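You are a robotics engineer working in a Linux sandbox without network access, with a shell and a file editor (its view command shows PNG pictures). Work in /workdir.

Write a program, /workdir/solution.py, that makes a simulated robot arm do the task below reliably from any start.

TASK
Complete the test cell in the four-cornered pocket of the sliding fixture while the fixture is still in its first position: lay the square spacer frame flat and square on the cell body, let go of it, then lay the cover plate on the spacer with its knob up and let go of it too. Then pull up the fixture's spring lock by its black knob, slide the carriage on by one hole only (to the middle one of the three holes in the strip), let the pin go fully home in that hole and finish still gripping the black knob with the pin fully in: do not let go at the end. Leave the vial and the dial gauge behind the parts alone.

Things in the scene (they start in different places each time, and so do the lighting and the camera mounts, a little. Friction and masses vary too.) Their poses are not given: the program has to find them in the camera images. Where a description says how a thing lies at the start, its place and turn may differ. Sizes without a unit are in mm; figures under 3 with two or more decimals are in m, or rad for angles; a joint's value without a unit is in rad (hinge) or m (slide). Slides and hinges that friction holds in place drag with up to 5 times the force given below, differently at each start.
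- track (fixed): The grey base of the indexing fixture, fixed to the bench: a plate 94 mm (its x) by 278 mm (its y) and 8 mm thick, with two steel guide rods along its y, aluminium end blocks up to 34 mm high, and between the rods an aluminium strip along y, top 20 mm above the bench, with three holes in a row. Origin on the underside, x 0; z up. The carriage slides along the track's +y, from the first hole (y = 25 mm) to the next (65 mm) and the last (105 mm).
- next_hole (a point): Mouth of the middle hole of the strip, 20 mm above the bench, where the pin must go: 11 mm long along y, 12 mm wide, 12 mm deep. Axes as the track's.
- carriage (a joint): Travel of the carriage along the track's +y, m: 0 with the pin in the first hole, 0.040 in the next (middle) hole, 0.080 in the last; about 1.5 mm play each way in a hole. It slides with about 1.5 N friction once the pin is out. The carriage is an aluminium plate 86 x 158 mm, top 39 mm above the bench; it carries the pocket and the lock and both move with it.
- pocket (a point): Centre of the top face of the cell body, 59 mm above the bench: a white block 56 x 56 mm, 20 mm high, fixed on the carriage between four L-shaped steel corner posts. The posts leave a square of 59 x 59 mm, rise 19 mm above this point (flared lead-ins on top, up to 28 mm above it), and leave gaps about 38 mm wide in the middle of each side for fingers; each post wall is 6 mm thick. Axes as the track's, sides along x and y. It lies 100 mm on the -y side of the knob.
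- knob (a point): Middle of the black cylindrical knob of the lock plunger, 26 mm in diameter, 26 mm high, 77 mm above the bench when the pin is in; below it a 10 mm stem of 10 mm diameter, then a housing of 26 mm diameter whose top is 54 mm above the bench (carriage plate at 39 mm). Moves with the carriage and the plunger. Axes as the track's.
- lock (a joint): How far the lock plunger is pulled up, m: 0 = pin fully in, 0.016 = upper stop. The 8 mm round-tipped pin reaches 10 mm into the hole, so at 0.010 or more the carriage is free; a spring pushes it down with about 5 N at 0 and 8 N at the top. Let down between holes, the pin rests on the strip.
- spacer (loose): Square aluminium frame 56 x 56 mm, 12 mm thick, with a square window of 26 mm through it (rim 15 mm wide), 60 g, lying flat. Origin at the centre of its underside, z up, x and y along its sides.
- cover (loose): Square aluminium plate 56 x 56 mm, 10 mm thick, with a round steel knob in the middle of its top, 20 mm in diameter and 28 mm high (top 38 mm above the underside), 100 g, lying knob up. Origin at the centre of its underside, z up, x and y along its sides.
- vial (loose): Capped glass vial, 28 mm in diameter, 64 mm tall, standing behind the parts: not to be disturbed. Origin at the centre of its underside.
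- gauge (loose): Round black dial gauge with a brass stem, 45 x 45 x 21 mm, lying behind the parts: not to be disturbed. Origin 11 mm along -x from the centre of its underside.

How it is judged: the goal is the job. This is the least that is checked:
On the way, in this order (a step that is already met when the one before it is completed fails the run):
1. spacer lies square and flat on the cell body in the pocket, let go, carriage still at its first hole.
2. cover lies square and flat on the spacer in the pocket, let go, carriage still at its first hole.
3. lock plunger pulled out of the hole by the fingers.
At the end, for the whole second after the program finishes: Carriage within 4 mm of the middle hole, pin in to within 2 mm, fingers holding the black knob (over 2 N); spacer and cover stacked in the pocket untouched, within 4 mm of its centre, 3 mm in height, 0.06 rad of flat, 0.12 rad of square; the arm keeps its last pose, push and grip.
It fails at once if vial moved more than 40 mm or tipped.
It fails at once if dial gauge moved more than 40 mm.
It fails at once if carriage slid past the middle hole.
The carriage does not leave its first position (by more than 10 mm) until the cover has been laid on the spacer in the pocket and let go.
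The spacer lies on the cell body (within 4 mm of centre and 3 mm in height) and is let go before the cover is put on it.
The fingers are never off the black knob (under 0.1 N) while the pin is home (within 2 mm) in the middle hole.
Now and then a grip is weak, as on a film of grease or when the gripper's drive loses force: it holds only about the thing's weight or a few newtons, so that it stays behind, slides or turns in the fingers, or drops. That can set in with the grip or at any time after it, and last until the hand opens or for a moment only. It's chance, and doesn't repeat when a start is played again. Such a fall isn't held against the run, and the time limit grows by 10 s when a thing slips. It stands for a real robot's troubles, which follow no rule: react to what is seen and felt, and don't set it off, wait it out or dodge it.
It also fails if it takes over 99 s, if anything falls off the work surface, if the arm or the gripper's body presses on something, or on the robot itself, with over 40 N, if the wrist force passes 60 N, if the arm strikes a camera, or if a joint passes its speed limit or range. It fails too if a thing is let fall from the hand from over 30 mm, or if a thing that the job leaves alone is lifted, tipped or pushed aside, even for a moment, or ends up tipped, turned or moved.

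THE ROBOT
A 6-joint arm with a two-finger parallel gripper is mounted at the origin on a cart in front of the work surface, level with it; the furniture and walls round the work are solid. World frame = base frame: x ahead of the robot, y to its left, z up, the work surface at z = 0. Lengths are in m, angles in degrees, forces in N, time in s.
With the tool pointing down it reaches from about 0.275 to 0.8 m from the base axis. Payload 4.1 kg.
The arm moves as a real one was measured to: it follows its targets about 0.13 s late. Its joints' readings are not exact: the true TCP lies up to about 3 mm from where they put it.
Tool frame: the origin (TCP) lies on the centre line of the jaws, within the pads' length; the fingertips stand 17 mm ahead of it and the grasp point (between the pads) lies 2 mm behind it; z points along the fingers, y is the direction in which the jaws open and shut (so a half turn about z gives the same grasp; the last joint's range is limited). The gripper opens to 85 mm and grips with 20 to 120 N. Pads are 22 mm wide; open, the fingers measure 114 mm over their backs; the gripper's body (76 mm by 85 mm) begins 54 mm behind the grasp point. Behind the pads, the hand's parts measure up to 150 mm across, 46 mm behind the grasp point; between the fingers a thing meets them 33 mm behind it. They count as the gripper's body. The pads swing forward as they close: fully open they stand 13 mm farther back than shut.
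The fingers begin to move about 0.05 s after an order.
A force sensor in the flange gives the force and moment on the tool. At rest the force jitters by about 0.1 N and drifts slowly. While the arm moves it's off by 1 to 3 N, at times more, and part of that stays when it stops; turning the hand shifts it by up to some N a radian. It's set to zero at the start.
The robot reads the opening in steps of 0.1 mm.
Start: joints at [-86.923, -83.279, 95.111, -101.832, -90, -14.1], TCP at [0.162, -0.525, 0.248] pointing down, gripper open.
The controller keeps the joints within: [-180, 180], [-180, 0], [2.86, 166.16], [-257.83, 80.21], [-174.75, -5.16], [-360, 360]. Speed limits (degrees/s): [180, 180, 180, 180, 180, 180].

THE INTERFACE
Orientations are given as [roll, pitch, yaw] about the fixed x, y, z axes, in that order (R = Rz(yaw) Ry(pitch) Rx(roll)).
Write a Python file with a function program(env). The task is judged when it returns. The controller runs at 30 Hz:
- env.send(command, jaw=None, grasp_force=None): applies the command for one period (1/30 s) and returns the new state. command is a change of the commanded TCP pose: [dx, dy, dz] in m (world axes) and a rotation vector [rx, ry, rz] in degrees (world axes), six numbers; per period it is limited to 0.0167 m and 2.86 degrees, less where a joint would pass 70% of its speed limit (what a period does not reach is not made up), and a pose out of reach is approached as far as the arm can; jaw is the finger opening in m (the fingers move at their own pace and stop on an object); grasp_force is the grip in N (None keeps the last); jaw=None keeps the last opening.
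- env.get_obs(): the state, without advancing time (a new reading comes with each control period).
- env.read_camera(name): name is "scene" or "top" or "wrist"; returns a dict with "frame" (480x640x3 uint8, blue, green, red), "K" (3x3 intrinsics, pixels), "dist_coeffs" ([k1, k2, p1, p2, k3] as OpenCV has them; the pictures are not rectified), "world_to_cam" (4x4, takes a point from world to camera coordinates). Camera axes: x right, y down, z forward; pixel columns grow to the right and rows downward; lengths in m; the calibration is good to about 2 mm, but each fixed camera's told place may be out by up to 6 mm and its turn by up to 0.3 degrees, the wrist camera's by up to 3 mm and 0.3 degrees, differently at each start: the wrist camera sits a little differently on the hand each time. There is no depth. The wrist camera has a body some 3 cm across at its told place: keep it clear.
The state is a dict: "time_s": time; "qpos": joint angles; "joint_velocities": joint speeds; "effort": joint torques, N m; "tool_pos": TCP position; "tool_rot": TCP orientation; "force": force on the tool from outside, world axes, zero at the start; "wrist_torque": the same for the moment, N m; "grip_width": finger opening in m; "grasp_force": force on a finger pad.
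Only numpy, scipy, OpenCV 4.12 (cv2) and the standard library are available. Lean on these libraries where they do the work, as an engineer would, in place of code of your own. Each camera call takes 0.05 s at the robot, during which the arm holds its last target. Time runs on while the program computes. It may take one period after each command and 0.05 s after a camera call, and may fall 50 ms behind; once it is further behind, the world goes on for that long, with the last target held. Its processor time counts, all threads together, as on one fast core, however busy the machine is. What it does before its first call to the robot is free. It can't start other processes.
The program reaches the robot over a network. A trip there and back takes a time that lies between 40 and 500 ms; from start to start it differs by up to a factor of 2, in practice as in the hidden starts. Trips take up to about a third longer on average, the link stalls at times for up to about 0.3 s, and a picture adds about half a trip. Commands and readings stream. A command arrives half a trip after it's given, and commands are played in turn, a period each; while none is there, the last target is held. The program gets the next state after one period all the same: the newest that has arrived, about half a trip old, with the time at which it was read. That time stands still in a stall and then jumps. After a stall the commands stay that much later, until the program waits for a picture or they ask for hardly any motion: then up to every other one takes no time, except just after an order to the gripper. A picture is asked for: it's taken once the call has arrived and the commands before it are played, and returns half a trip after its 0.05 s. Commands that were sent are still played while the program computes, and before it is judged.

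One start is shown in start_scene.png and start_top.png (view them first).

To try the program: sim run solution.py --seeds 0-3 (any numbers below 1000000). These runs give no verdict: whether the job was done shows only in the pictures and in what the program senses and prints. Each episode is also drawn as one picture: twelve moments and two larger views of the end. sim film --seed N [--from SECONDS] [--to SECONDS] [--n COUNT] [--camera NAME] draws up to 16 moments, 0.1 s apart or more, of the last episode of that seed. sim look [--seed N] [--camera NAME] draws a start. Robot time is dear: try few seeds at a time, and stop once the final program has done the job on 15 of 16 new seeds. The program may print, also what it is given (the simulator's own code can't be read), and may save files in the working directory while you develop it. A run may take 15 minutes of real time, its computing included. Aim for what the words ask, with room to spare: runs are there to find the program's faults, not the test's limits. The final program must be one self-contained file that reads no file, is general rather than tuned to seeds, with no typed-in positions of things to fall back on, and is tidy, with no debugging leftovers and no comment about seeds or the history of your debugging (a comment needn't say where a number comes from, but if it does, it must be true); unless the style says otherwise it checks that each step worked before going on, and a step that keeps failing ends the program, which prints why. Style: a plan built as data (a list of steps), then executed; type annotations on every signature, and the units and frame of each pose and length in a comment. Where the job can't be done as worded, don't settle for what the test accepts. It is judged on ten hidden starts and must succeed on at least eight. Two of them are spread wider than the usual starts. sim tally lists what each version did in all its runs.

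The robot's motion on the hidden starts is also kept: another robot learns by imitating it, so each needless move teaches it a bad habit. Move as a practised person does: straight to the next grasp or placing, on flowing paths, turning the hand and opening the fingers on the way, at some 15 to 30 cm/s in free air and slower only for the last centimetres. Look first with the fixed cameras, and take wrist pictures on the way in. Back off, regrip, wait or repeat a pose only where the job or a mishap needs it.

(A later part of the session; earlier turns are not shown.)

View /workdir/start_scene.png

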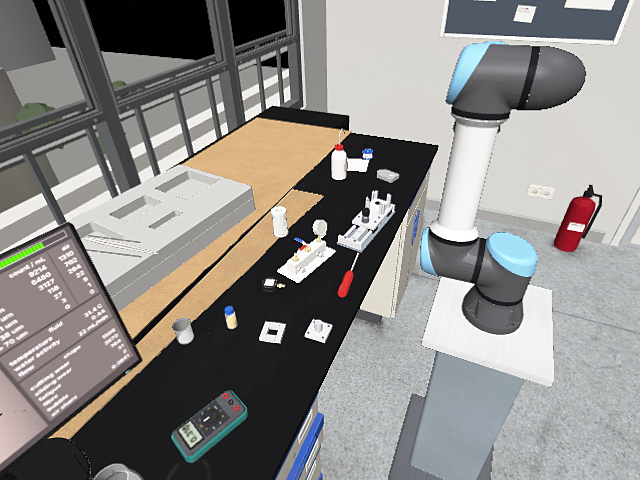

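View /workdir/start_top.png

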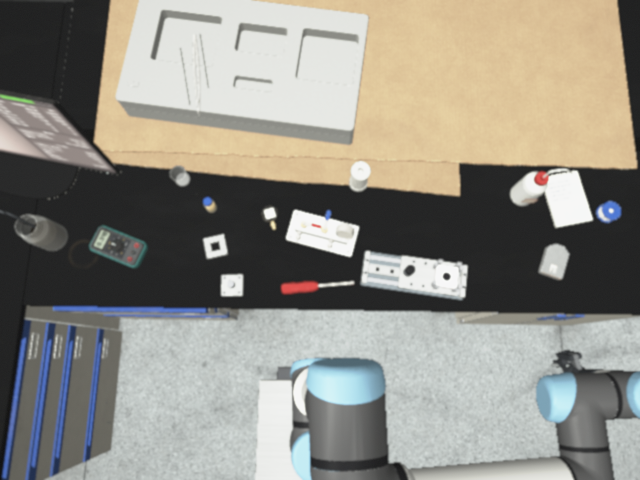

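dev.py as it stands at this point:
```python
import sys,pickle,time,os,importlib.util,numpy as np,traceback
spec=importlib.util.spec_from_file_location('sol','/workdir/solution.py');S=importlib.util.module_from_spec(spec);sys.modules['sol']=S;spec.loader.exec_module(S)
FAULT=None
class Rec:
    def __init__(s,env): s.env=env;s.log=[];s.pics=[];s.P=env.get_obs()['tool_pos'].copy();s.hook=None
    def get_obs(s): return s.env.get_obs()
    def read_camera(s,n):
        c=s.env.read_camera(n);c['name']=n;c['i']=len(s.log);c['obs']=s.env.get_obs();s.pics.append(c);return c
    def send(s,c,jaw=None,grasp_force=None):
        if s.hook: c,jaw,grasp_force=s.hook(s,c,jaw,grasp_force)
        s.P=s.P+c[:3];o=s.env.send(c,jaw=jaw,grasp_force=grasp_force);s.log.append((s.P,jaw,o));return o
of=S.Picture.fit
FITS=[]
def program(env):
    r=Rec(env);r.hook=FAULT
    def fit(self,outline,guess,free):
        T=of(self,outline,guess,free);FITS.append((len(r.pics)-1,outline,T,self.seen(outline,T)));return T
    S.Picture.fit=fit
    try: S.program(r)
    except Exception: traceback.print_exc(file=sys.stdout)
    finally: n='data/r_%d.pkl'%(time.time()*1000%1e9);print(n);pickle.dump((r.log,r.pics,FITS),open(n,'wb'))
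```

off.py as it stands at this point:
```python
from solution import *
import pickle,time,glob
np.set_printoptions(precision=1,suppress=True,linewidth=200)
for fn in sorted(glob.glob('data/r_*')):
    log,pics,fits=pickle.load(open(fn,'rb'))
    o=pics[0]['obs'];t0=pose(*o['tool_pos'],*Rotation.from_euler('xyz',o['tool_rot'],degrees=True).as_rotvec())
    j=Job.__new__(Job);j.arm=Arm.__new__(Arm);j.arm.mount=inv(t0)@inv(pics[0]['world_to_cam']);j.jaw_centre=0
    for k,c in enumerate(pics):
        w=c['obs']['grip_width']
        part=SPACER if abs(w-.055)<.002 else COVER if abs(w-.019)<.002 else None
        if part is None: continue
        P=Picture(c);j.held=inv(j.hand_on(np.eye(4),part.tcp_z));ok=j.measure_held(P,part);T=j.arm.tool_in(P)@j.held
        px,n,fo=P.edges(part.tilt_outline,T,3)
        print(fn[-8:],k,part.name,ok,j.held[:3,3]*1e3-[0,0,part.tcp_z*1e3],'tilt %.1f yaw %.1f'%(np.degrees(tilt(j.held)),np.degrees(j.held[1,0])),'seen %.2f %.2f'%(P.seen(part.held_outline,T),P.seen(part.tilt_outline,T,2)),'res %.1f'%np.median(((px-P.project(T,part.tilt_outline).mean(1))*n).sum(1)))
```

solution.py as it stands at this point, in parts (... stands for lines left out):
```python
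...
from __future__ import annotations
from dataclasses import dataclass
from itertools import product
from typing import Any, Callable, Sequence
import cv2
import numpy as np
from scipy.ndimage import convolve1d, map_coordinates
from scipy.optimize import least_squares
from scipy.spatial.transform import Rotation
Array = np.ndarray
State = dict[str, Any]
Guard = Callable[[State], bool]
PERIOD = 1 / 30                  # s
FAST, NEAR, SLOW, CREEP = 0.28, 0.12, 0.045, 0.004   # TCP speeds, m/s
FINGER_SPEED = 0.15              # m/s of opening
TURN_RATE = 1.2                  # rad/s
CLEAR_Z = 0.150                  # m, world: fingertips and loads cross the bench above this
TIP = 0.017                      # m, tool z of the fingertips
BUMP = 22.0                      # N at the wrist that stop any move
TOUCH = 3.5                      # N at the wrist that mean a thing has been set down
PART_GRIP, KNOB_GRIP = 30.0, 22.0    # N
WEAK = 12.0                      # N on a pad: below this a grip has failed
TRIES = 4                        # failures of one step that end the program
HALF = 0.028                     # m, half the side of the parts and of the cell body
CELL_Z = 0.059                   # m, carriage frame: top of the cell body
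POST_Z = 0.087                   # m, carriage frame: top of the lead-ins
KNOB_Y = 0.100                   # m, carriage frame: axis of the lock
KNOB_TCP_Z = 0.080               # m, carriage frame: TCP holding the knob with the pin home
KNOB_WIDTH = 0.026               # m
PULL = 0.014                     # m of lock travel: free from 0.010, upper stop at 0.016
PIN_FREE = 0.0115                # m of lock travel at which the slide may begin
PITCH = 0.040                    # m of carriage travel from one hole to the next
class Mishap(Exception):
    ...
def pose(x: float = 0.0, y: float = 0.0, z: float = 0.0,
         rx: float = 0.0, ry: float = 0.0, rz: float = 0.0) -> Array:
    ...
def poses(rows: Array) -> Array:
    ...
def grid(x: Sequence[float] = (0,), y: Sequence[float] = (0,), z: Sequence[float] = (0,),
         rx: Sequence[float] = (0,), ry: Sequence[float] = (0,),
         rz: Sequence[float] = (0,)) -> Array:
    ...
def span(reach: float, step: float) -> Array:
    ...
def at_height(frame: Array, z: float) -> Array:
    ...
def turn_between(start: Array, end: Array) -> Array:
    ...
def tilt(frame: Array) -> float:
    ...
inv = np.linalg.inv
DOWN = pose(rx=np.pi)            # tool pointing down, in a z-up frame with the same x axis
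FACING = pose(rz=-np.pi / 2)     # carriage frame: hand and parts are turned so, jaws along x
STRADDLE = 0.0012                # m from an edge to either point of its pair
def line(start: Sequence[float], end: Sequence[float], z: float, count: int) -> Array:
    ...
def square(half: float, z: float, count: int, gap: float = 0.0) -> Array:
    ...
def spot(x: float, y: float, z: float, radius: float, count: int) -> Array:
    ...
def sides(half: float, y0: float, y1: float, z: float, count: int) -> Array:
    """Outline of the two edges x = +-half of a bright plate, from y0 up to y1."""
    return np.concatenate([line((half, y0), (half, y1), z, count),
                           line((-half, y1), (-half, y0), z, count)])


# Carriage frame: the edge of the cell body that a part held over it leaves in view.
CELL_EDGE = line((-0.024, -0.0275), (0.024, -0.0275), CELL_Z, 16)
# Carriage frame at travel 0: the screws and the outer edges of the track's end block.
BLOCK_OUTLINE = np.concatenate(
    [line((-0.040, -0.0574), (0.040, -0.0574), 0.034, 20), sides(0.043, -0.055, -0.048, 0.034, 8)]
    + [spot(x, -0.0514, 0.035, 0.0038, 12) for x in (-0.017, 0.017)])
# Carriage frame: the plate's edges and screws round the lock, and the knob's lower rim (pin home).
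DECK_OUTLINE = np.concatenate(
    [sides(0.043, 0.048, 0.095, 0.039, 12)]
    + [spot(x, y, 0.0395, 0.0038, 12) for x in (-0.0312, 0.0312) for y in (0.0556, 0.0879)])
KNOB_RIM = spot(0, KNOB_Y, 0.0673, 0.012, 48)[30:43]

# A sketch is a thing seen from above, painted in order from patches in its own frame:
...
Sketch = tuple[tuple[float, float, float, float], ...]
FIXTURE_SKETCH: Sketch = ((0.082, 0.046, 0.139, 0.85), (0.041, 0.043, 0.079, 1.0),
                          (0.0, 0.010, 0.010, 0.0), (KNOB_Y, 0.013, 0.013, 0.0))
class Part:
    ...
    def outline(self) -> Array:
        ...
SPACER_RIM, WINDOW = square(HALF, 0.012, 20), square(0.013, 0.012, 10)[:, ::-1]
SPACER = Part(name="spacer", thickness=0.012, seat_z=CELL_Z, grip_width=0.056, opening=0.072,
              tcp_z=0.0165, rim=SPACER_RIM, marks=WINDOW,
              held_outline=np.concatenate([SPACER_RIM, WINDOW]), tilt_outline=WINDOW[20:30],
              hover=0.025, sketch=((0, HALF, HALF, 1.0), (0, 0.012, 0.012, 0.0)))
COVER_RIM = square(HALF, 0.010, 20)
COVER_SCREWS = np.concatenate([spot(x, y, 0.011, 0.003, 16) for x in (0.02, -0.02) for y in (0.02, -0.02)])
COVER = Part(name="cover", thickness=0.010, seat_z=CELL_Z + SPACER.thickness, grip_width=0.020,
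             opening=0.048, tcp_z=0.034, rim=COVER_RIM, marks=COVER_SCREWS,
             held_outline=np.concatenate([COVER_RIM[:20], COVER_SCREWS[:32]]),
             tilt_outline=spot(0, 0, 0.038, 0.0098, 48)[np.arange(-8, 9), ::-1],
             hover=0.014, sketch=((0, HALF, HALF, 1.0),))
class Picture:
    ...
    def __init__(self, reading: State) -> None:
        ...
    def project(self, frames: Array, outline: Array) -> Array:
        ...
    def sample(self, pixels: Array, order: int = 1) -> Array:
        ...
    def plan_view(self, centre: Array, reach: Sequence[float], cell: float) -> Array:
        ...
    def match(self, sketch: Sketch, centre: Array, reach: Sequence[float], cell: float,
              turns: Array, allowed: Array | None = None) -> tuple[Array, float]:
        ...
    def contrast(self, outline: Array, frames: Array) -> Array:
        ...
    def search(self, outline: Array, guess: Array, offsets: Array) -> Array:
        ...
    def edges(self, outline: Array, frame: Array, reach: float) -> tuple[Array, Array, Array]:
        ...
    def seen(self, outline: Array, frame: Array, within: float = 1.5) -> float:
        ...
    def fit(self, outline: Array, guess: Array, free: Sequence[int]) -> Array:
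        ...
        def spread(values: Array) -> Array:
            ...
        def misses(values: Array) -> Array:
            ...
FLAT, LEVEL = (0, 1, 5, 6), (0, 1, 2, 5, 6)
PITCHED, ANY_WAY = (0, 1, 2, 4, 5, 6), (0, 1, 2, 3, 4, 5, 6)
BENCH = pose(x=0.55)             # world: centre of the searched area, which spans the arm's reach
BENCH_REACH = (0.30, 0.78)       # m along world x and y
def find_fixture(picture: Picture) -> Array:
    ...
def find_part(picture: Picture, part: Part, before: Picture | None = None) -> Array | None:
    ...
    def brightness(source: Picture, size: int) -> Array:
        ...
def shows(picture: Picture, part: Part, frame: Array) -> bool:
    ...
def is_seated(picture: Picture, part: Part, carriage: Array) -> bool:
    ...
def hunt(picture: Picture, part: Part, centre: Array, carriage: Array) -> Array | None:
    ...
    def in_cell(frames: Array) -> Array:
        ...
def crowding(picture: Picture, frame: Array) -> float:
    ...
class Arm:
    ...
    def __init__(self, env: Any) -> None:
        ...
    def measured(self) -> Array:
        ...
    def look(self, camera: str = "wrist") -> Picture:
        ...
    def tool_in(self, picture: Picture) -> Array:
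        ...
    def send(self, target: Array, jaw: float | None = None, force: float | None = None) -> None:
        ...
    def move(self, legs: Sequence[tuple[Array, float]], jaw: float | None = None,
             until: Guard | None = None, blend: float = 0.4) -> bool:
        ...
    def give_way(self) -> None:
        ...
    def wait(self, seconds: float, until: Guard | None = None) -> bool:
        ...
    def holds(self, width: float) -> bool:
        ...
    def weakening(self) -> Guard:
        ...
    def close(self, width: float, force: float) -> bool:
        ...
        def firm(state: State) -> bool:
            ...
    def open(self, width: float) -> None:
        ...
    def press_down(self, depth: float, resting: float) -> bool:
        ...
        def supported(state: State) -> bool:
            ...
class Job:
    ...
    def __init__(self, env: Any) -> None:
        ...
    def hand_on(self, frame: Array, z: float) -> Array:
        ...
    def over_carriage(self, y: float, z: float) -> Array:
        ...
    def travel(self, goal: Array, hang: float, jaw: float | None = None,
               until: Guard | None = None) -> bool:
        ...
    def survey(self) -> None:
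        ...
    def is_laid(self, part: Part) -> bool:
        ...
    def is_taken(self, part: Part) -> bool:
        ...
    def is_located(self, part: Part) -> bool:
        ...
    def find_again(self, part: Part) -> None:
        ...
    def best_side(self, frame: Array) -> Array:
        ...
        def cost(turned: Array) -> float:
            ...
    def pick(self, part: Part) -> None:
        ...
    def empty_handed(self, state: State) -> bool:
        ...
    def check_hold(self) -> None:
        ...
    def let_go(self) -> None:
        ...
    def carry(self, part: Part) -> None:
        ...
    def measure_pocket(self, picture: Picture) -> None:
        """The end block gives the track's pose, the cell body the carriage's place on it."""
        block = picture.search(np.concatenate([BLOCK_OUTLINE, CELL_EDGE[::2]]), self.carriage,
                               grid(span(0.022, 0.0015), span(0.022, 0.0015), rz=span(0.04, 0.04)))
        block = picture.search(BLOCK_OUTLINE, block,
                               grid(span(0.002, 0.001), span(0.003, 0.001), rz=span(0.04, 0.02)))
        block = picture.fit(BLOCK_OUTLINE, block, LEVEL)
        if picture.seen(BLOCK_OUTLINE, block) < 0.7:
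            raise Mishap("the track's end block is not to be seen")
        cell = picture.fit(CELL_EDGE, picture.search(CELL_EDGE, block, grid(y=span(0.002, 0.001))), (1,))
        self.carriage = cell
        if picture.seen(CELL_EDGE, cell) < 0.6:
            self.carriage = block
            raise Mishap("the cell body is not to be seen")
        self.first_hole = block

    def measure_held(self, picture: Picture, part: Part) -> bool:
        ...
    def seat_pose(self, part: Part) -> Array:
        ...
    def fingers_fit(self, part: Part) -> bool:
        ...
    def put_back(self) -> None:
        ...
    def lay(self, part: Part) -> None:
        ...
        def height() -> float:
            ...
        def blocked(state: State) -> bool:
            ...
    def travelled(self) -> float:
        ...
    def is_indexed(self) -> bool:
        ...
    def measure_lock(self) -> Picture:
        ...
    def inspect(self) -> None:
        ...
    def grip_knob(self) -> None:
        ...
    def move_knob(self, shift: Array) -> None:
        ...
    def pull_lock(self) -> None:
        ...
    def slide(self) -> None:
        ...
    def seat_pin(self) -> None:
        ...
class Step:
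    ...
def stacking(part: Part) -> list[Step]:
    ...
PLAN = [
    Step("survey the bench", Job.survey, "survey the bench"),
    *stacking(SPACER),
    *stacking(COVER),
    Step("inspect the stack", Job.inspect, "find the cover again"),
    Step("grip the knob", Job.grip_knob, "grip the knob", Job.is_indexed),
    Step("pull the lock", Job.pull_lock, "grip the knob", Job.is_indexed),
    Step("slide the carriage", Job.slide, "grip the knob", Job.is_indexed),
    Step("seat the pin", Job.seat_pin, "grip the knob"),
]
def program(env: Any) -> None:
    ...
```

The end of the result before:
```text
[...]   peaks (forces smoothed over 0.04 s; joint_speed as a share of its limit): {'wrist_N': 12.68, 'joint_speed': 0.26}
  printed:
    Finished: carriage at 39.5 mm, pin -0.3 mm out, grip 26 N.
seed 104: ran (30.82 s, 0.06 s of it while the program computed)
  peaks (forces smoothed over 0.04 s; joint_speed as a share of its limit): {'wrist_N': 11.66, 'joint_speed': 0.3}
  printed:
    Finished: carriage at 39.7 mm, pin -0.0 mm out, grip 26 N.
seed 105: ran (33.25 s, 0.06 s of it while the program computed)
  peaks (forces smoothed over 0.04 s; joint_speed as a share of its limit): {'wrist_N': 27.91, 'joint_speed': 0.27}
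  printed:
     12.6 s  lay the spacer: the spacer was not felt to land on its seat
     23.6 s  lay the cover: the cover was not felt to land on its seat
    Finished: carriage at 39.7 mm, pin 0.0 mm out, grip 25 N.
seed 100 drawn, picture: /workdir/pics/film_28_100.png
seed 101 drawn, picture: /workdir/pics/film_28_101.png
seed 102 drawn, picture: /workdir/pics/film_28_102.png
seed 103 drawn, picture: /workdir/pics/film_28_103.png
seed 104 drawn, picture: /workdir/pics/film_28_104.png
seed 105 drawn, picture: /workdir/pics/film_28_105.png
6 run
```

```bash
cd /workdir; sim run dev.py --seeds 105 | tail -8; python3 show.py
```

View /workdir/m.png

View /workdir/pics/film_28_101.png

```text
     27.4 s  grip the knob: done
     28.4 s  pull the lock: done
     30.1 s  slide the carriage: done
     31.8 s  seat the pin: done
    Finished: carriage at 39.7 mm, pin 0.0 mm out, grip 25 N.
    data/r_222348894.pkl
seed 105 drawn, picture: /workdir/pics/film_29_105.png
1 run
```

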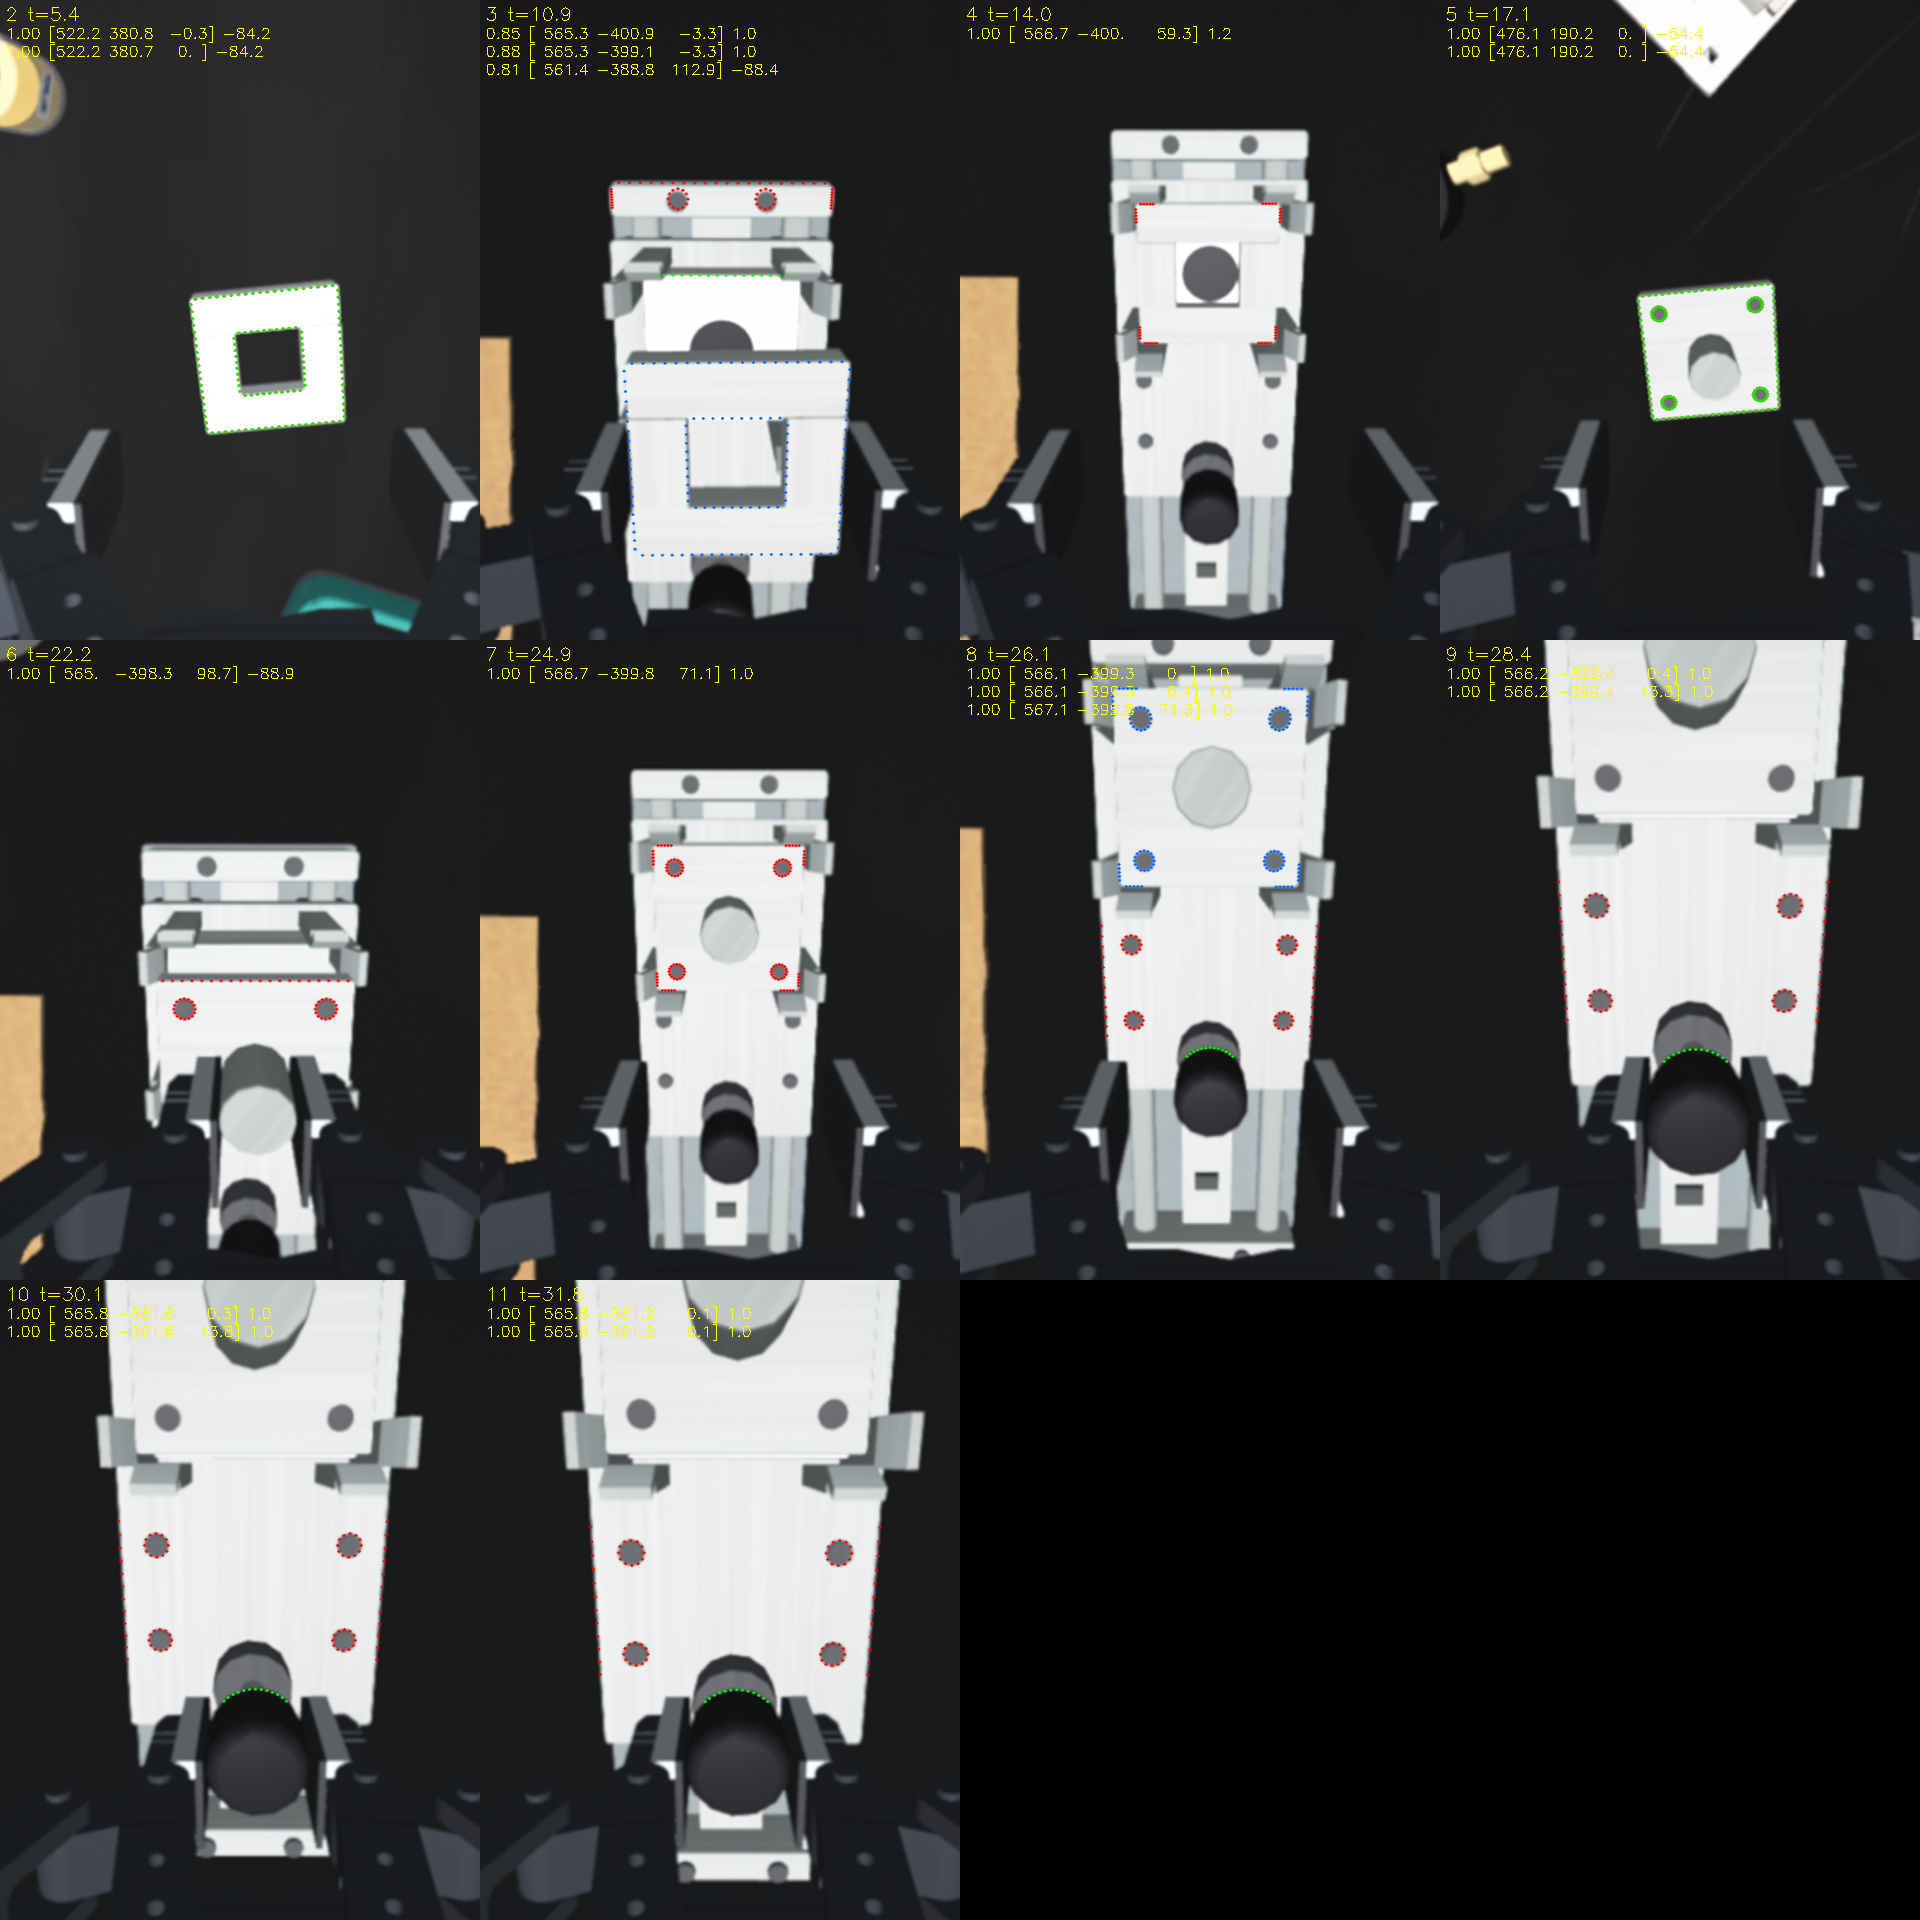

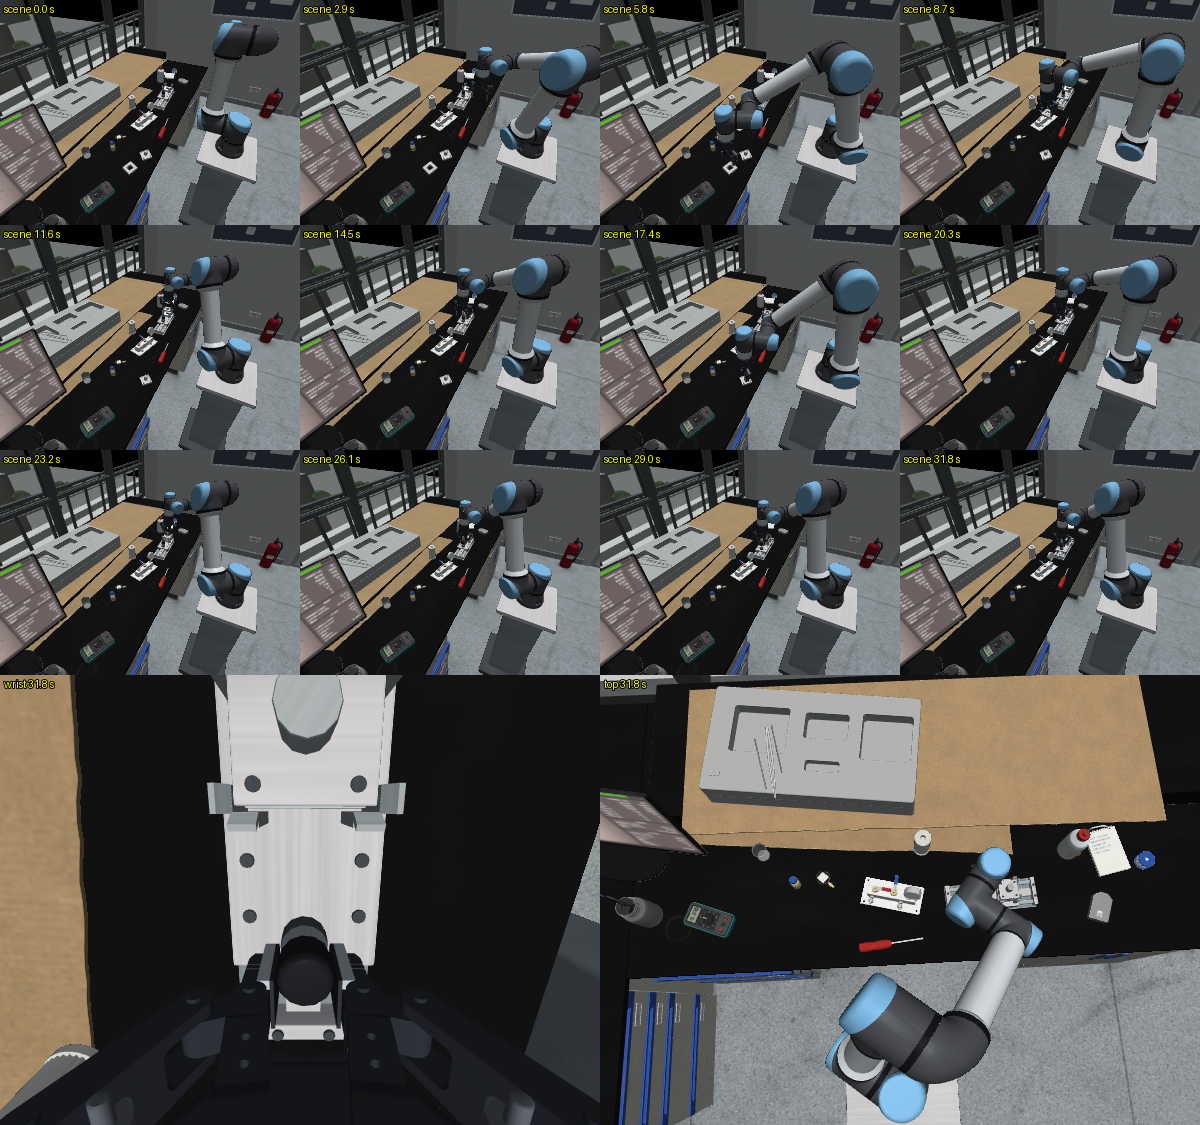

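```bash
cd /workdir; cat > off.py <<'E'
from solution import *
import pickle,time,glob
np.set_printoptions(precision=1,suppress=True,linewidth=220,sign=' ')
scr=np.concatenate([spot(x,-0.0514,0.035,0.0038,16) for x in (-.017,.017)]);sd=sides(0.043,-0.055,-0.048,0.034,8)
inner=np.concatenate([line((0.040,-.0454),(0.014,-.0454),.034,10),line((-0.014,-.0454),(-0.040,-.0454),.034,10)])
O={'old':BLOCK_OUTLINE,'A':np.concatenate([scr,sd]),'B':np.concatenate([scr,sd,inner])}
E={k:[] for k in O}
for fn in sorted(glob.glob('data/r_*')):
    log,pics,fits=pickle.load(open(fn,'rb'))
    ref=[(j,T) for j,o,T,s in fits if len(o)==len(DECK_OUTLINE) and j>5 and abs(T[2,3])<.005 and abs(pics[j]['obs']['grip_width']-.049)<.002 and s>.9]
    if not ref: continue
    R=Picture(pics[ref[0][0]]).fit(DECK_OUTLINE,ref[0][1],LEVEL)
    for k,c in enumerate(pics):
        w=c['obs']['grip_width']
        if not(abs(w-.055)<.002 or abs(w-.019)<.002): continue
        P=Picture(c);out=[]
        for n,o in O.items():
            T=P.fit(o,P.search(o,at_height(R,0),grid(span(.002,.001),span(.003,.001),rz=span(.04,.02))),LEVEL)
            C=P.fit(CELL_EDGE,P.search(CELL_EDGE,T,grid(y=span(.002,.001))),(1,))
            D=inv(R)@T;e=np.r_[D[:3,3]*1e3,np.degrees(D[1,0]),(inv(R)@C)[1,3]*1e3 if w>.03 else np.nan,P.seen(o,T)*10];out.append(e)
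            E[n].append(e)
        print(fn[-8:],k,'%3d'%(1e3*(inv(R)@pose(*c['obs']['tool_pos']))[1,3]),*out)
for n in O: print(n,np.nanmean(E[n],0).round(2).tolist(),np.nanstd(E[n],0).round(2).tolist())
E
OMP_NUM_THREADS=1 python3 off.py
```

```text
5520.pkl 3  51 [-0.2 -0.  -0.1 -0.1  0.2 10. ] [-0.2 -0.1 -0.1 -0.1  0.2 10. ] [-0.2 -0.2 -0.1 -0.1  0.2 10. ]
5520.pkl 5  45 [-0.2 -0.1 -0.3 -0.   nan 10. ] [-0.2 -0.2 -0.4 -0.   nan 10. ] [-0.2 -0.4 -0.1 -0.   nan 10. ]
1813.pkl 3  45 [-0.1 -0.1  0.2 -0.1 -0.4 10. ] [-0.2 -0.2  0.1  0.1 -0.4 10. ] [-0.1 -0.2  0.1  0.  -0.4 10. ]
1813.pkl 5  45 [-0.1 -0.2 -0.3  0.   nan 10. ] [-0.2 -0.2  0.   0.1  nan 10. ] [-0.1 -0.2  0.1  0.   nan 10. ]
2755.pkl 3  36 [-0.2 -1.4 -0.2 -0.  -0.1 10. ] [-0.1 -1.6 -0.2 -0.1 -0.1 10. ] [-0.1 -1.7  0.  -0.1 -0.1 10. ]
2755.pkl 5  45 [-0.1 -1.6 -0.5  0.   nan 10. ] [ 0.1 -1.7 -0.7 -0.2  nan 10. ] [ 0.1 -1.9 -0.6 -0.1  nan 10. ]
5167.pkl 3  44 [-0.1 -1.2  0.6 -0.   0.1 10. ] [-0.3 -1.3  0.5  0.1  0.1 10. ] [-0.2 -1.3  0.5  0.   0.1 10. ]
5167.pkl 5  45 [ 0.2 -1.3  0.1 -0.2  nan 10. ] [ 0.  -1.4 -0.  -0.   nan 10. ] [-0.1 -1.5  0.   0.1  nan 10. ]
5901.pkl 3  42 [-0.1  0.2 -0.4 -0.1 -0.  10. ] [-0.1  0.1 -0.4 -0.1 -0.  10. ] [-0.1  0.  -0.4 -0.  -0.  10. ]
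5901.pkl 5  45 [ 0.   0.3  0.  -0.   nan 10. ] [ 0.   0.1 -0.3 -0.   nan 10. ] [ 0.   0.1 -0.3 -0.   nan 10. ]
6493.pkl 3  43 [-0.2 -0.6  0.   0.   0.  10. ] [-0.2 -0.9 -0.2  0.   0.  10. ] [-0.2 -0.9 -0.2  0.   0.  10. ]
6493.pkl 5  45 [-0.2 -0.5  0.   0.1  nan 10. ] [-0.1 -0.8 -0.3 -0.   nan 10. ] [-0.1 -0.8 -0.3 -0.   nan 10. ]
9199.pkl 3  44 [-0.2  0.3 -0.1 -0.  -0.3 10. ] [-0.3  0.2 -0.3  0.  -0.3 10. ] [-0.3  0.2 -0.3  0.  -0.3 10. ]
9199.pkl 5  45 [-0.3  0.2 -0.2  0.   nan 10. ] [-0.2  0.2  0.  -0.1  nan 10. ] [-0.2  0.2  0.1 -0.1  nan 10. ]
7188.pkl 5  42 [-0.1  0.2 -0.4 -0.  -0.1 10. ] [ 0.   0.  -0.5 -0.1 -0.1 10. ] [-0.1 -0.  -0.5  0.  -0.1 10. ]
7188.pkl 9  45 [ 0.1  0.2 -0.   0.   nan 10. ] [ 0.1  0.  -0.5  0.   nan 10. ] [ 0.  -0.  -0.4  0.1  nan 10. ]
4319.pkl 3  44 [-0.3  0.3 -0.2 -0.1 -0.3 10. ] [-0.3  0.2 -0.4 -0.  -0.3 10. ] [-0.3  0.2 -0.4 -0.  -0.3 10. ]
4319.pkl 8  45 [-0.3  0.4 -0.1 -0.   nan 10. ] [-0.2  0.2 -0.2 -0.2  nan 10. ] [-0.3  0.1 -0.2 -0.1  nan 10. ]
8545.pkl 6  41 [-0.1 -1.2 -0.   0.   0.2 10. ] [-0.1 -1.3  0.1  0.   0.2 10. ] [-0.1 -1.5  0.3 -0.1  0.2 10. ]
8545.pkl 11  45 [-0.1 -1.3 -0.4  0.1  nan 10. ] [ 0.  -1.4 -0.5 -0.1  nan 10. ] [-0.1 -1.6 -0.3  0.1  nan 10. ]
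4436.pkl 3   3 [-0.4 -0.9  0.3  0.1 -0.2 10. ] [-0.4 -0.9  0.4  0.  -0.3 10. ] [-0.3 -1.2  0.7 -0.  -0.3  9.7]
4436.pkl 5   0 [-0.4 -0.9  0.3  0.   nan 10. ] [-0.3 -0.9  0.4 -0.1  nan 10. ] [-0.4 -1.3  0.8  0.1  nan 10. ]
8296.pkl 5   4 [-0.4 -1.1  0.1 -0.1 -0.1 10. ] [-0.4 -1.2  0.2 -0.  -0.2 10. ] [-0.4 -1.4  0.3 -0.1 -0.2 10. ]
8296.pkl 9   0 [-0.2 -1.2  0.2 -0.1  nan 10. ] [-0.2 -1.2  0.2 -0.2  nan 10. ] [-0.2 -1.6  0.8 -0.1  nan 10. ]
9298.pkl 4  -2 [-0.2  0.1  0.4 -0.  -0.5 10. ] [-0.2  0.1  0.3 -0.  -0.4 10. ] [-0.1 -0.1  0.4 -0.1 -0.5 10. ]
9298.pkl 6   0 [-0.1  0.1  0.4 -0.   nan 10. ] [-0.2  0.1  0.3 -0.   nan 10. ] [-0.2 -0.2  0.5 -0.   nan 10. ]
8894.pkl 3   9 [-0.7 -1.6 -3.5  0.1  0.2  8.3] [-0.7 -0.8  0.4  0.  -0.5 10. ] [-0.7 -0.9  0.5  0.1 -0.5 10. ]
8894.pkl 6   0 [-0.7 -0.7  0.2  0.1  nan 10. ] [-0.8 -0.7  0.4  0.1  nan 10. ] [-0.8 -0.9  0.5  0.1  nan 10. ]
old [-0.2, -0.5, -0.14, -0.02, -0.1, 9.94] [0.2, 0.67, 0.7, 0.06, 0.22, 0.31]
A [-0.19, -0.55, -0.07, -0.03, -0.15, 10.0] [0.19, 0.64, 0.34, 0.08, 0.22, 0.0]
B [-0.2, -0.68, 0.05, -0.02, -0.16, 9.99] [0.18, 0.69, 0.4, 0.06, 0.23, 0.05]
```

```bash
cd /workdir; python3 - <<'E'
s=open('solution.py').read()
a=s.index("# Carriage frame at travel 0");b=s.index("# Carriage frame: the plate's")
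s=s[:a]+'''# Carriage frame at travel 0: the screws and the ends of the track's end block, and its outer
# edge. That edge blends with the face below it, so it serves for the rough search only.
BLOCK_OUTLINE = np.concatenate([sides(0.043, -0.055, -0.048, 0.034, 8)]
                               + [spot(x, -0.0514, 0.035, 0.0038, 16) for x in (-0.017, 0.017)])
BLOCK_EDGE = line((-0.040, -0.0574), (0.040, -0.0574), 0.034, 16)
'''+s[b:]
a='''        block = picture.search(np.concatenate([BLOCK_OUTLINE, CELL_EDGE[::2]]), self.carriage,'''
assert a in s
s=s.replace(a,'''        block = picture.search(np.concatenate([BLOCK_OUTLINE, BLOCK_EDGE, CELL_EDGE[::2]]), self.carriage,''')
open('solution.py','w').write(s)
E
sim run solution.py --seeds 200-207 | grep -v ': done\|printed:\|drawn'
```

```text
seed 200: ran (31.56 s, 0.07 s of it while the program computed)
  peaks (forces smoothed over 0.04 s; joint_speed as a share of its limit): {'wrist_N': 10.59, 'joint_speed': 0.28}
    Finished: carriage at 39.5 mm, pin 0.0 mm out, grip 25 N.
seed 201: ran (33.96 s, 0.07 s of it while the program computed)
  peaks (forces smoothed over 0.04 s; joint_speed as a share of its limit): {'wrist_N': 11.39, 'joint_speed': 0.28}
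      6.6 s  carry the spacer: the spacer slipped out of the fingers
    Finished: carriage at 39.5 mm, pin -0.0 mm out, grip 26 N.
seed 202: ran (36.53 s, 0.07 s of it while the program computed)
  peaks (forces smoothed over 0.04 s; joint_speed as a share of its limit): {'wrist_N': 14.45, 'joint_speed': 0.38}
      7.1 s  carry the spacer: the spacer slipped out of the fingers
    Finished: carriage at 39.8 mm, pin 0.1 mm out, grip 26 N.
seed 203: ran (36.94 s, 0.07 s of it while the program computed)
  peaks (forces smoothed over 0.04 s; joint_speed as a share of its limit): {'wrist_N': 14.46, 'joint_speed': 0.38}
     19.1 s  carry the cover: the cover slipped out of the fingers
    Finished: carriage at 39.4 mm, pin -0.1 mm out, grip 26 N.
seed 204: ran (31.66 s, 0.07 s of it while the program computed)
  peaks (forces smoothed over 0.04 s; joint_speed as a share of its limit): {'wrist_N': 14.3, 'joint_speed': 0.26}
    Finished: carriage at 39.9 mm, pin -0.1 mm out, grip 25 N.
seed 205: ran (30.48 s, 0.07 s of it while the program computed)
  peaks (forces smoothed over 0.04 s; joint_speed as a share of its limit): {'wrist_N': 10.82, 'joint_speed': 0.37}
    Finished: carriage at 39.7 mm, pin -0.1 mm out, grip 25 N.
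seed 206: ran (30.84 s, 0.06 s of it while the program computed)
  peaks (forces smoothed over 0.04 s; joint_speed as a share of its limit): {'wrist_N': 11.47, 'joint_speed': 0.27}
    Finished: carriage at 39.6 mm, pin -0.3 mm out, grip 26 N.
seed 207: ran (30.92 s, 0.07 s of it while the program computed)
  peaks (forces smoothed over 0.04 s; joint_speed as a share of its limit): {'wrist_N': 18.28, 'joint_speed': 0.32}
    Finished: carriage at 39.5 mm, pin 0.1 mm out, grip 25 N.
8 run
```

```bash
cd /workdir; sim run solution.py --seeds 208-215 | grep -v ': done\|printed:\|drawn'; python3 - <<'E'
import cv2,glob,numpy as np
T=[]
for s in range(200,216):
    i=cv2.imread(glob.glob(f'pics/film_*_{s}.png')[0]);w=i[675:1125,150:450];t=i[800:1000,680:1130]
    t=cv2.resize(i[790:1000,720:1080],(300,175));x=np.vstack([w[:400],t]);cv2.putText(x,str(s),(3,40),0,.6,(0,255,255));T.append(x)
T+= [T[0]*0]*2
cv2.imwrite('m.png',np.vstack([np.hstack(T[i:i+6]) for i in (0,6,12)]))
E
```

View /workdir/m.png

```text
seed 208: ran (32.95 s, 0.07 s of it while the program computed)
  peaks (forces smoothed over 0.04 s; joint_speed as a share of its limit): {'wrist_N': 16.74, 'joint_speed': 0.28}
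     17.1 s  carry the cover: the cover slipped out of the fingers
    Finished: carriage at 39.5 mm, pin 0.1 mm out, grip 25 N.
seed 209: ran (30.43 s, 0.12 s of it while the program computed)
  peaks (forces smoothed over 0.04 s; joint_speed as a share of its limit): {'wrist_N': 15.78, 'joint_speed': 0.43}
    Finished: carriage at 39.5 mm, pin 0.2 mm out, grip 25 N.
seed 210: ran (29.34 s, 0.07 s of it while the program computed)
  peaks (forces smoothed over 0.04 s; joint_speed as a share of its limit): {'wrist_N': 11.86, 'joint_speed': 0.36}
    Finished: carriage at 40.0 mm, pin 0.2 mm out, grip 26 N.
seed 211: ran (36.38 s, 0.06 s of it while the program computed)
  peaks (forces smoothed over 0.04 s; joint_speed as a share of its limit): {'wrist_N': 10.99, 'joint_speed': 0.28}
      6.5 s  carry the spacer: the spacer slipped out of the fingers
      9.4 s  carry the spacer: the spacer slipped out of the fingers
    Finished: carriage at 39.7 mm, pin -0.2 mm out, grip 25 N.
seed 212: ran (31.04 s, 0.07 s of it while the program computed)
  peaks (forces smoothed over 0.04 s; joint_speed as a share of its limit): {'wrist_N': 15.63, 'joint_speed': 0.25}
    Finished: carriage at 39.6 mm, pin -0.2 mm out, grip 26 N.
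seed 213: ran (30.0 s, 0.07 s of it while the program computed)
  peaks (forces smoothed over 0.04 s; joint_speed as a share of its limit): {'wrist_N': 12.67, 'joint_speed': 0.37}
    Finished: carriage at 39.8 mm, pin -0.0 mm out, grip 25 N.
seed 214: ran (31.58 s, 0.07 s of it while the program computed)
  peaks (forces smoothed over 0.04 s; joint_speed as a share of its limit): {'wrist_N': 11.9, 'joint_speed': 0.26}
    Finished: carriage at 39.4 mm, pin -0.3 mm out, grip 26 N.
seed 215: ran (34.25 s, 0.07 s of it while the program computed)
  peaks (forces smoothed over 0.04 s; joint_speed as a share of its limit): {'wrist_N': 16.02, 'joint_speed': 0.28}
      6.7 s  carry the spacer: the spacer slipped out of the fingers
    Finished: carriage at 39.4 mm, pin -0.2 mm out, grip 26 N.
8 run
```

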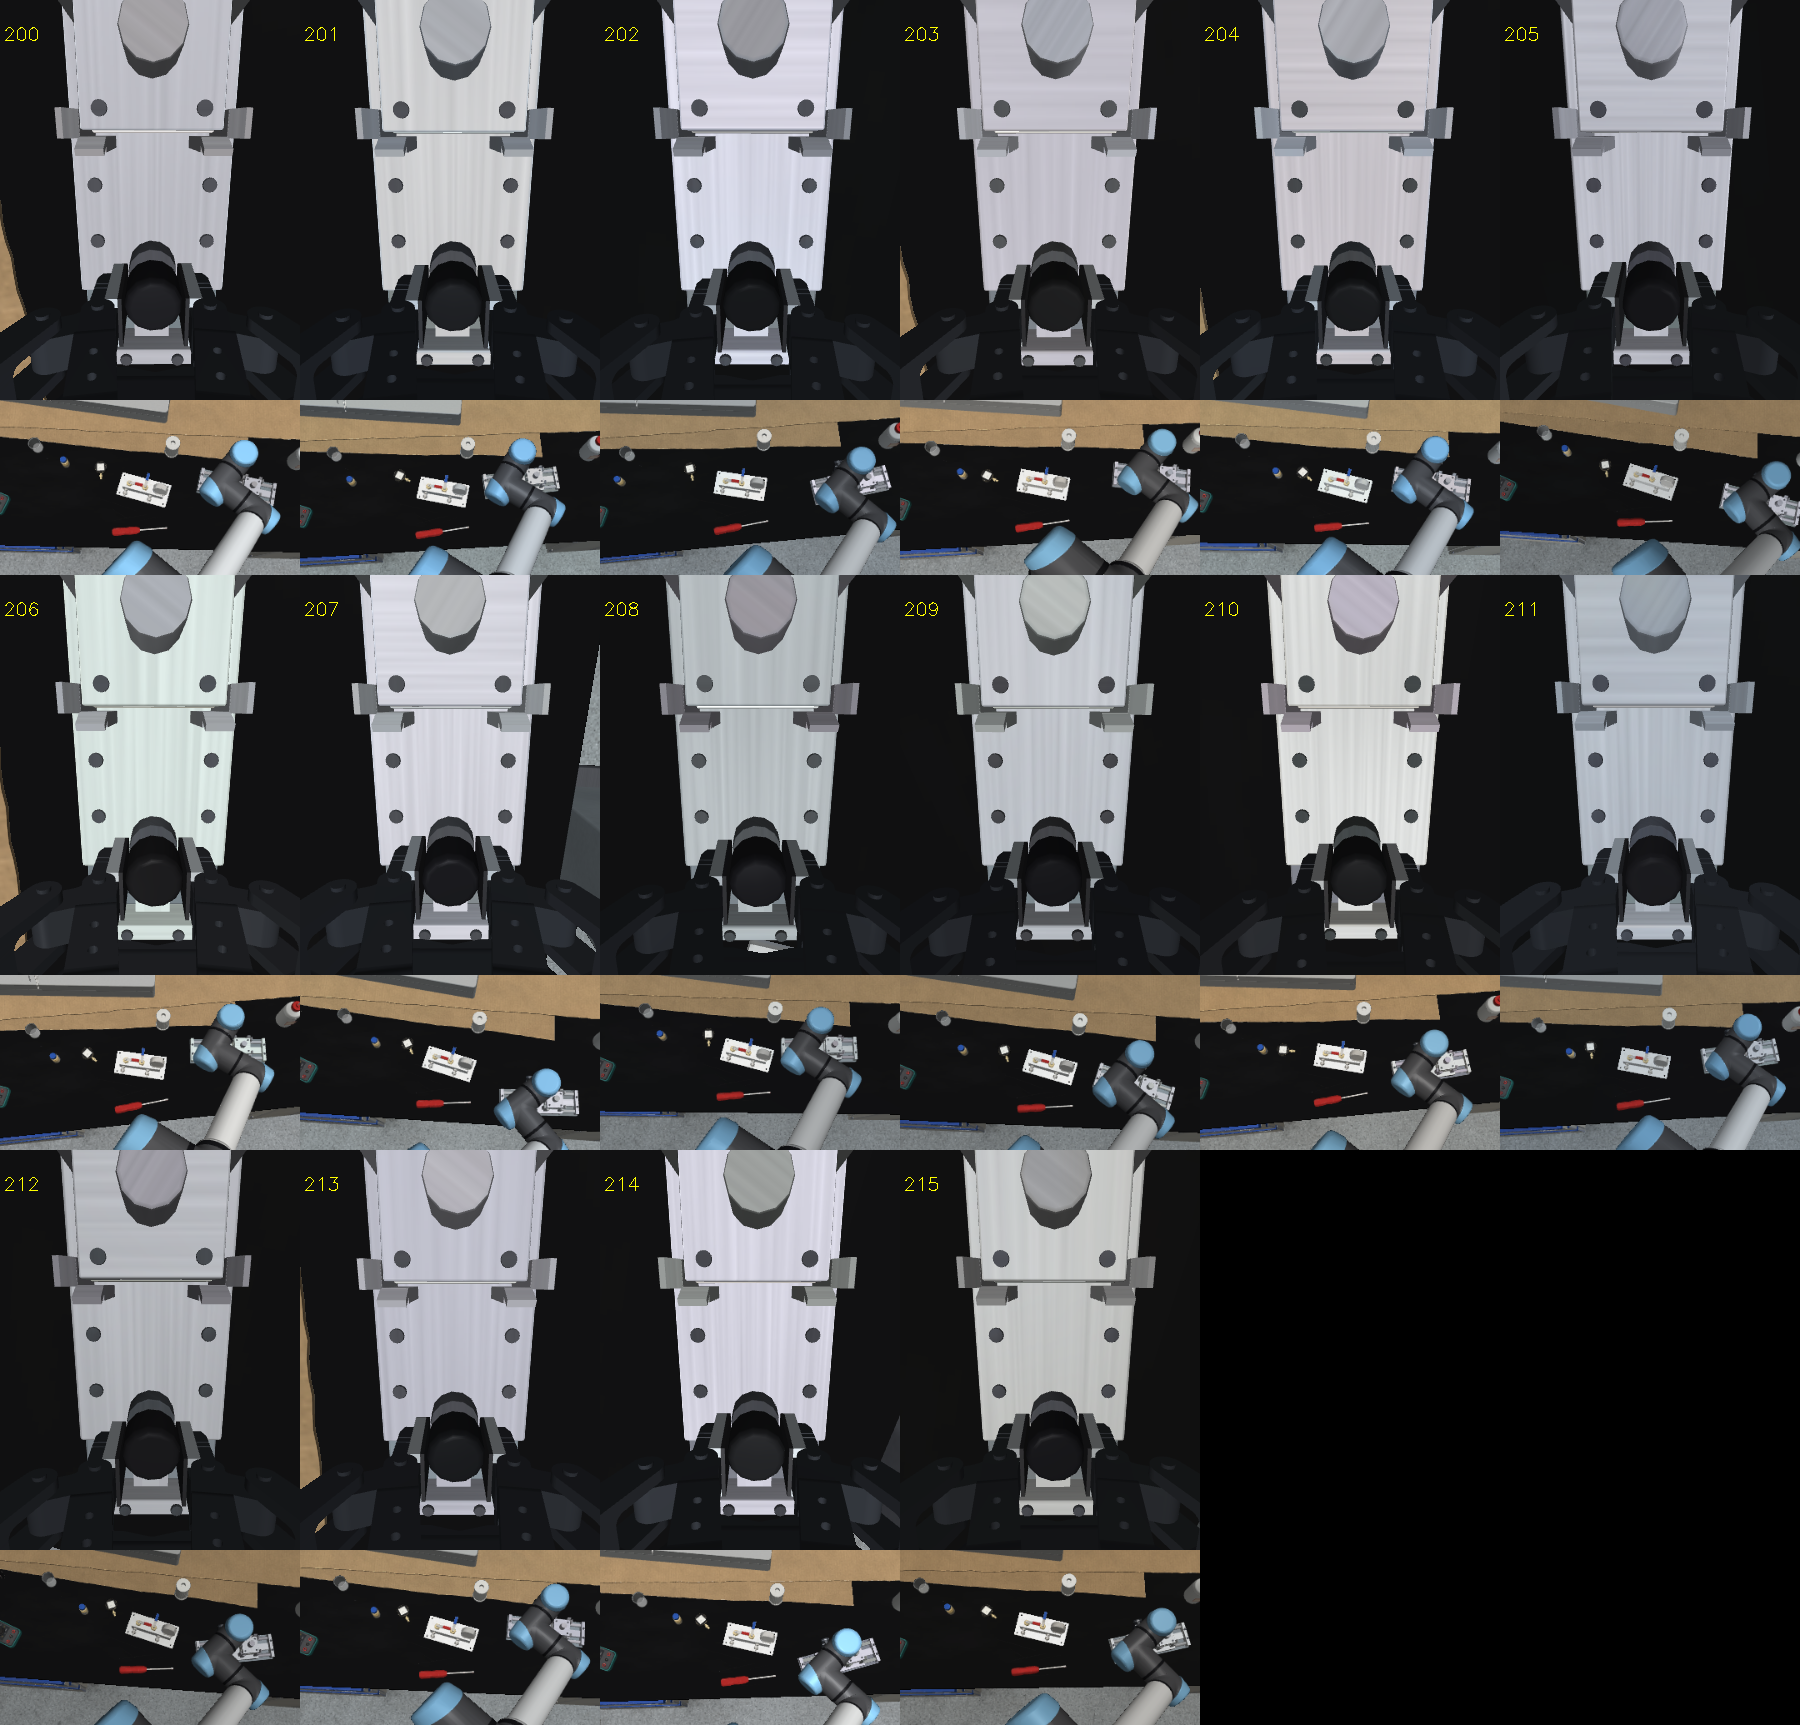

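```bash
cd /workdir; grep -n -i 'dbg\|seed\|pickle\|open(f\|import ' solution.py; python3 - <<'E'
import ast
t=ast.parse(open('solution.py').read())
print([f.name for f in ast.walk(t) if isinstance(f,ast.FunctionDef) and (f.returns is None or any(a.annotation is None and a.arg!='self' for a in f.args.args))])
E
rm -f f1.py f2.py f3.py mk.py off.py v.py probe.py dev.py show.py m.png m2.png g.png; rm -rf data __pycache__; sim tally | tail -25; ls
```

```text
13:from __future__ import annotations
15:from dataclasses import dataclass
16:from itertools import product
17:from typing import Any, Callable, Sequence
19:import cv2
20:import numpy as np
21:from scipy.ndimage import convolve1d, map_coordinates
22:from scipy.optimize import least_squares
23:from scipy.spatial.transform import Rotation
[]
versions 1-2: 2 runs
version 3, dev.py: 2 runs, on seeds 0-1; peak wrist force 14 N, highest fall 0 mm, largest shift of a thing to be left alone 0 mm
version 4, dev.py: 4 runs, on seeds 2-5; peak wrist force 33 N, highest fall 0 mm, largest shift of a thing to be left alone 0 mm
version 5, dev.py: 7 runs, on seeds 2,4,6-7,12-13,105; peak wrist force 28 N, highest fall 0 mm, largest shift of a thing to be left alone 0 mm
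version 6, f1.py: 1 runs, on seeds 6; peak wrist force 16 N, highest fall 103 mm, largest shift of a thing to be left alone 0 mm
version 7, f2.py: 1 runs, on seeds 7; peak wrist force 42 N, highest fall 93 mm, largest shift of a thing to be left alone 0 mm
version 8, f1.py: 1 runs, on seeds 8; peak wrist force 5 N, highest fall 26 mm, largest shift of a thing to be left alone 0 mm
version 9, f2.py: 1 runs, on seeds 9; peak wrist force 8 N, highest fall 26 mm, largest shift of a thing to be left alone 0 mm
version 10, f3.py: 1 runs, on seeds 10; peak wrist force 17 N, highest fall 105 mm, largest shift of a thing to be left alone 0 mm
version 11, f1.py: 2 runs, on seeds 8,11; peak wrist force 60 N, highest fall 25 mm, largest shift of a thing to be left alone 0 mm
version 12, f1.py: 1 runs, on seeds 8; peak wrist force 14 N, highest fall 13 mm, largest shift of a thing to be left alone 0 mm
version 13, solution.py: 6 runs, on seeds 100-105; peak wrist force 28 N, highest fall 0 mm, largest shift of a thing to be left alone 0 mm
version 14, solution.py as it stands: 16 runs, on seeds 200-215; peak wrist force 18 N, highest fall 0 mm, largest shift of a thing to be left alone 0 mm
pics
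solution.py
start_scene.png
start_top.png
```

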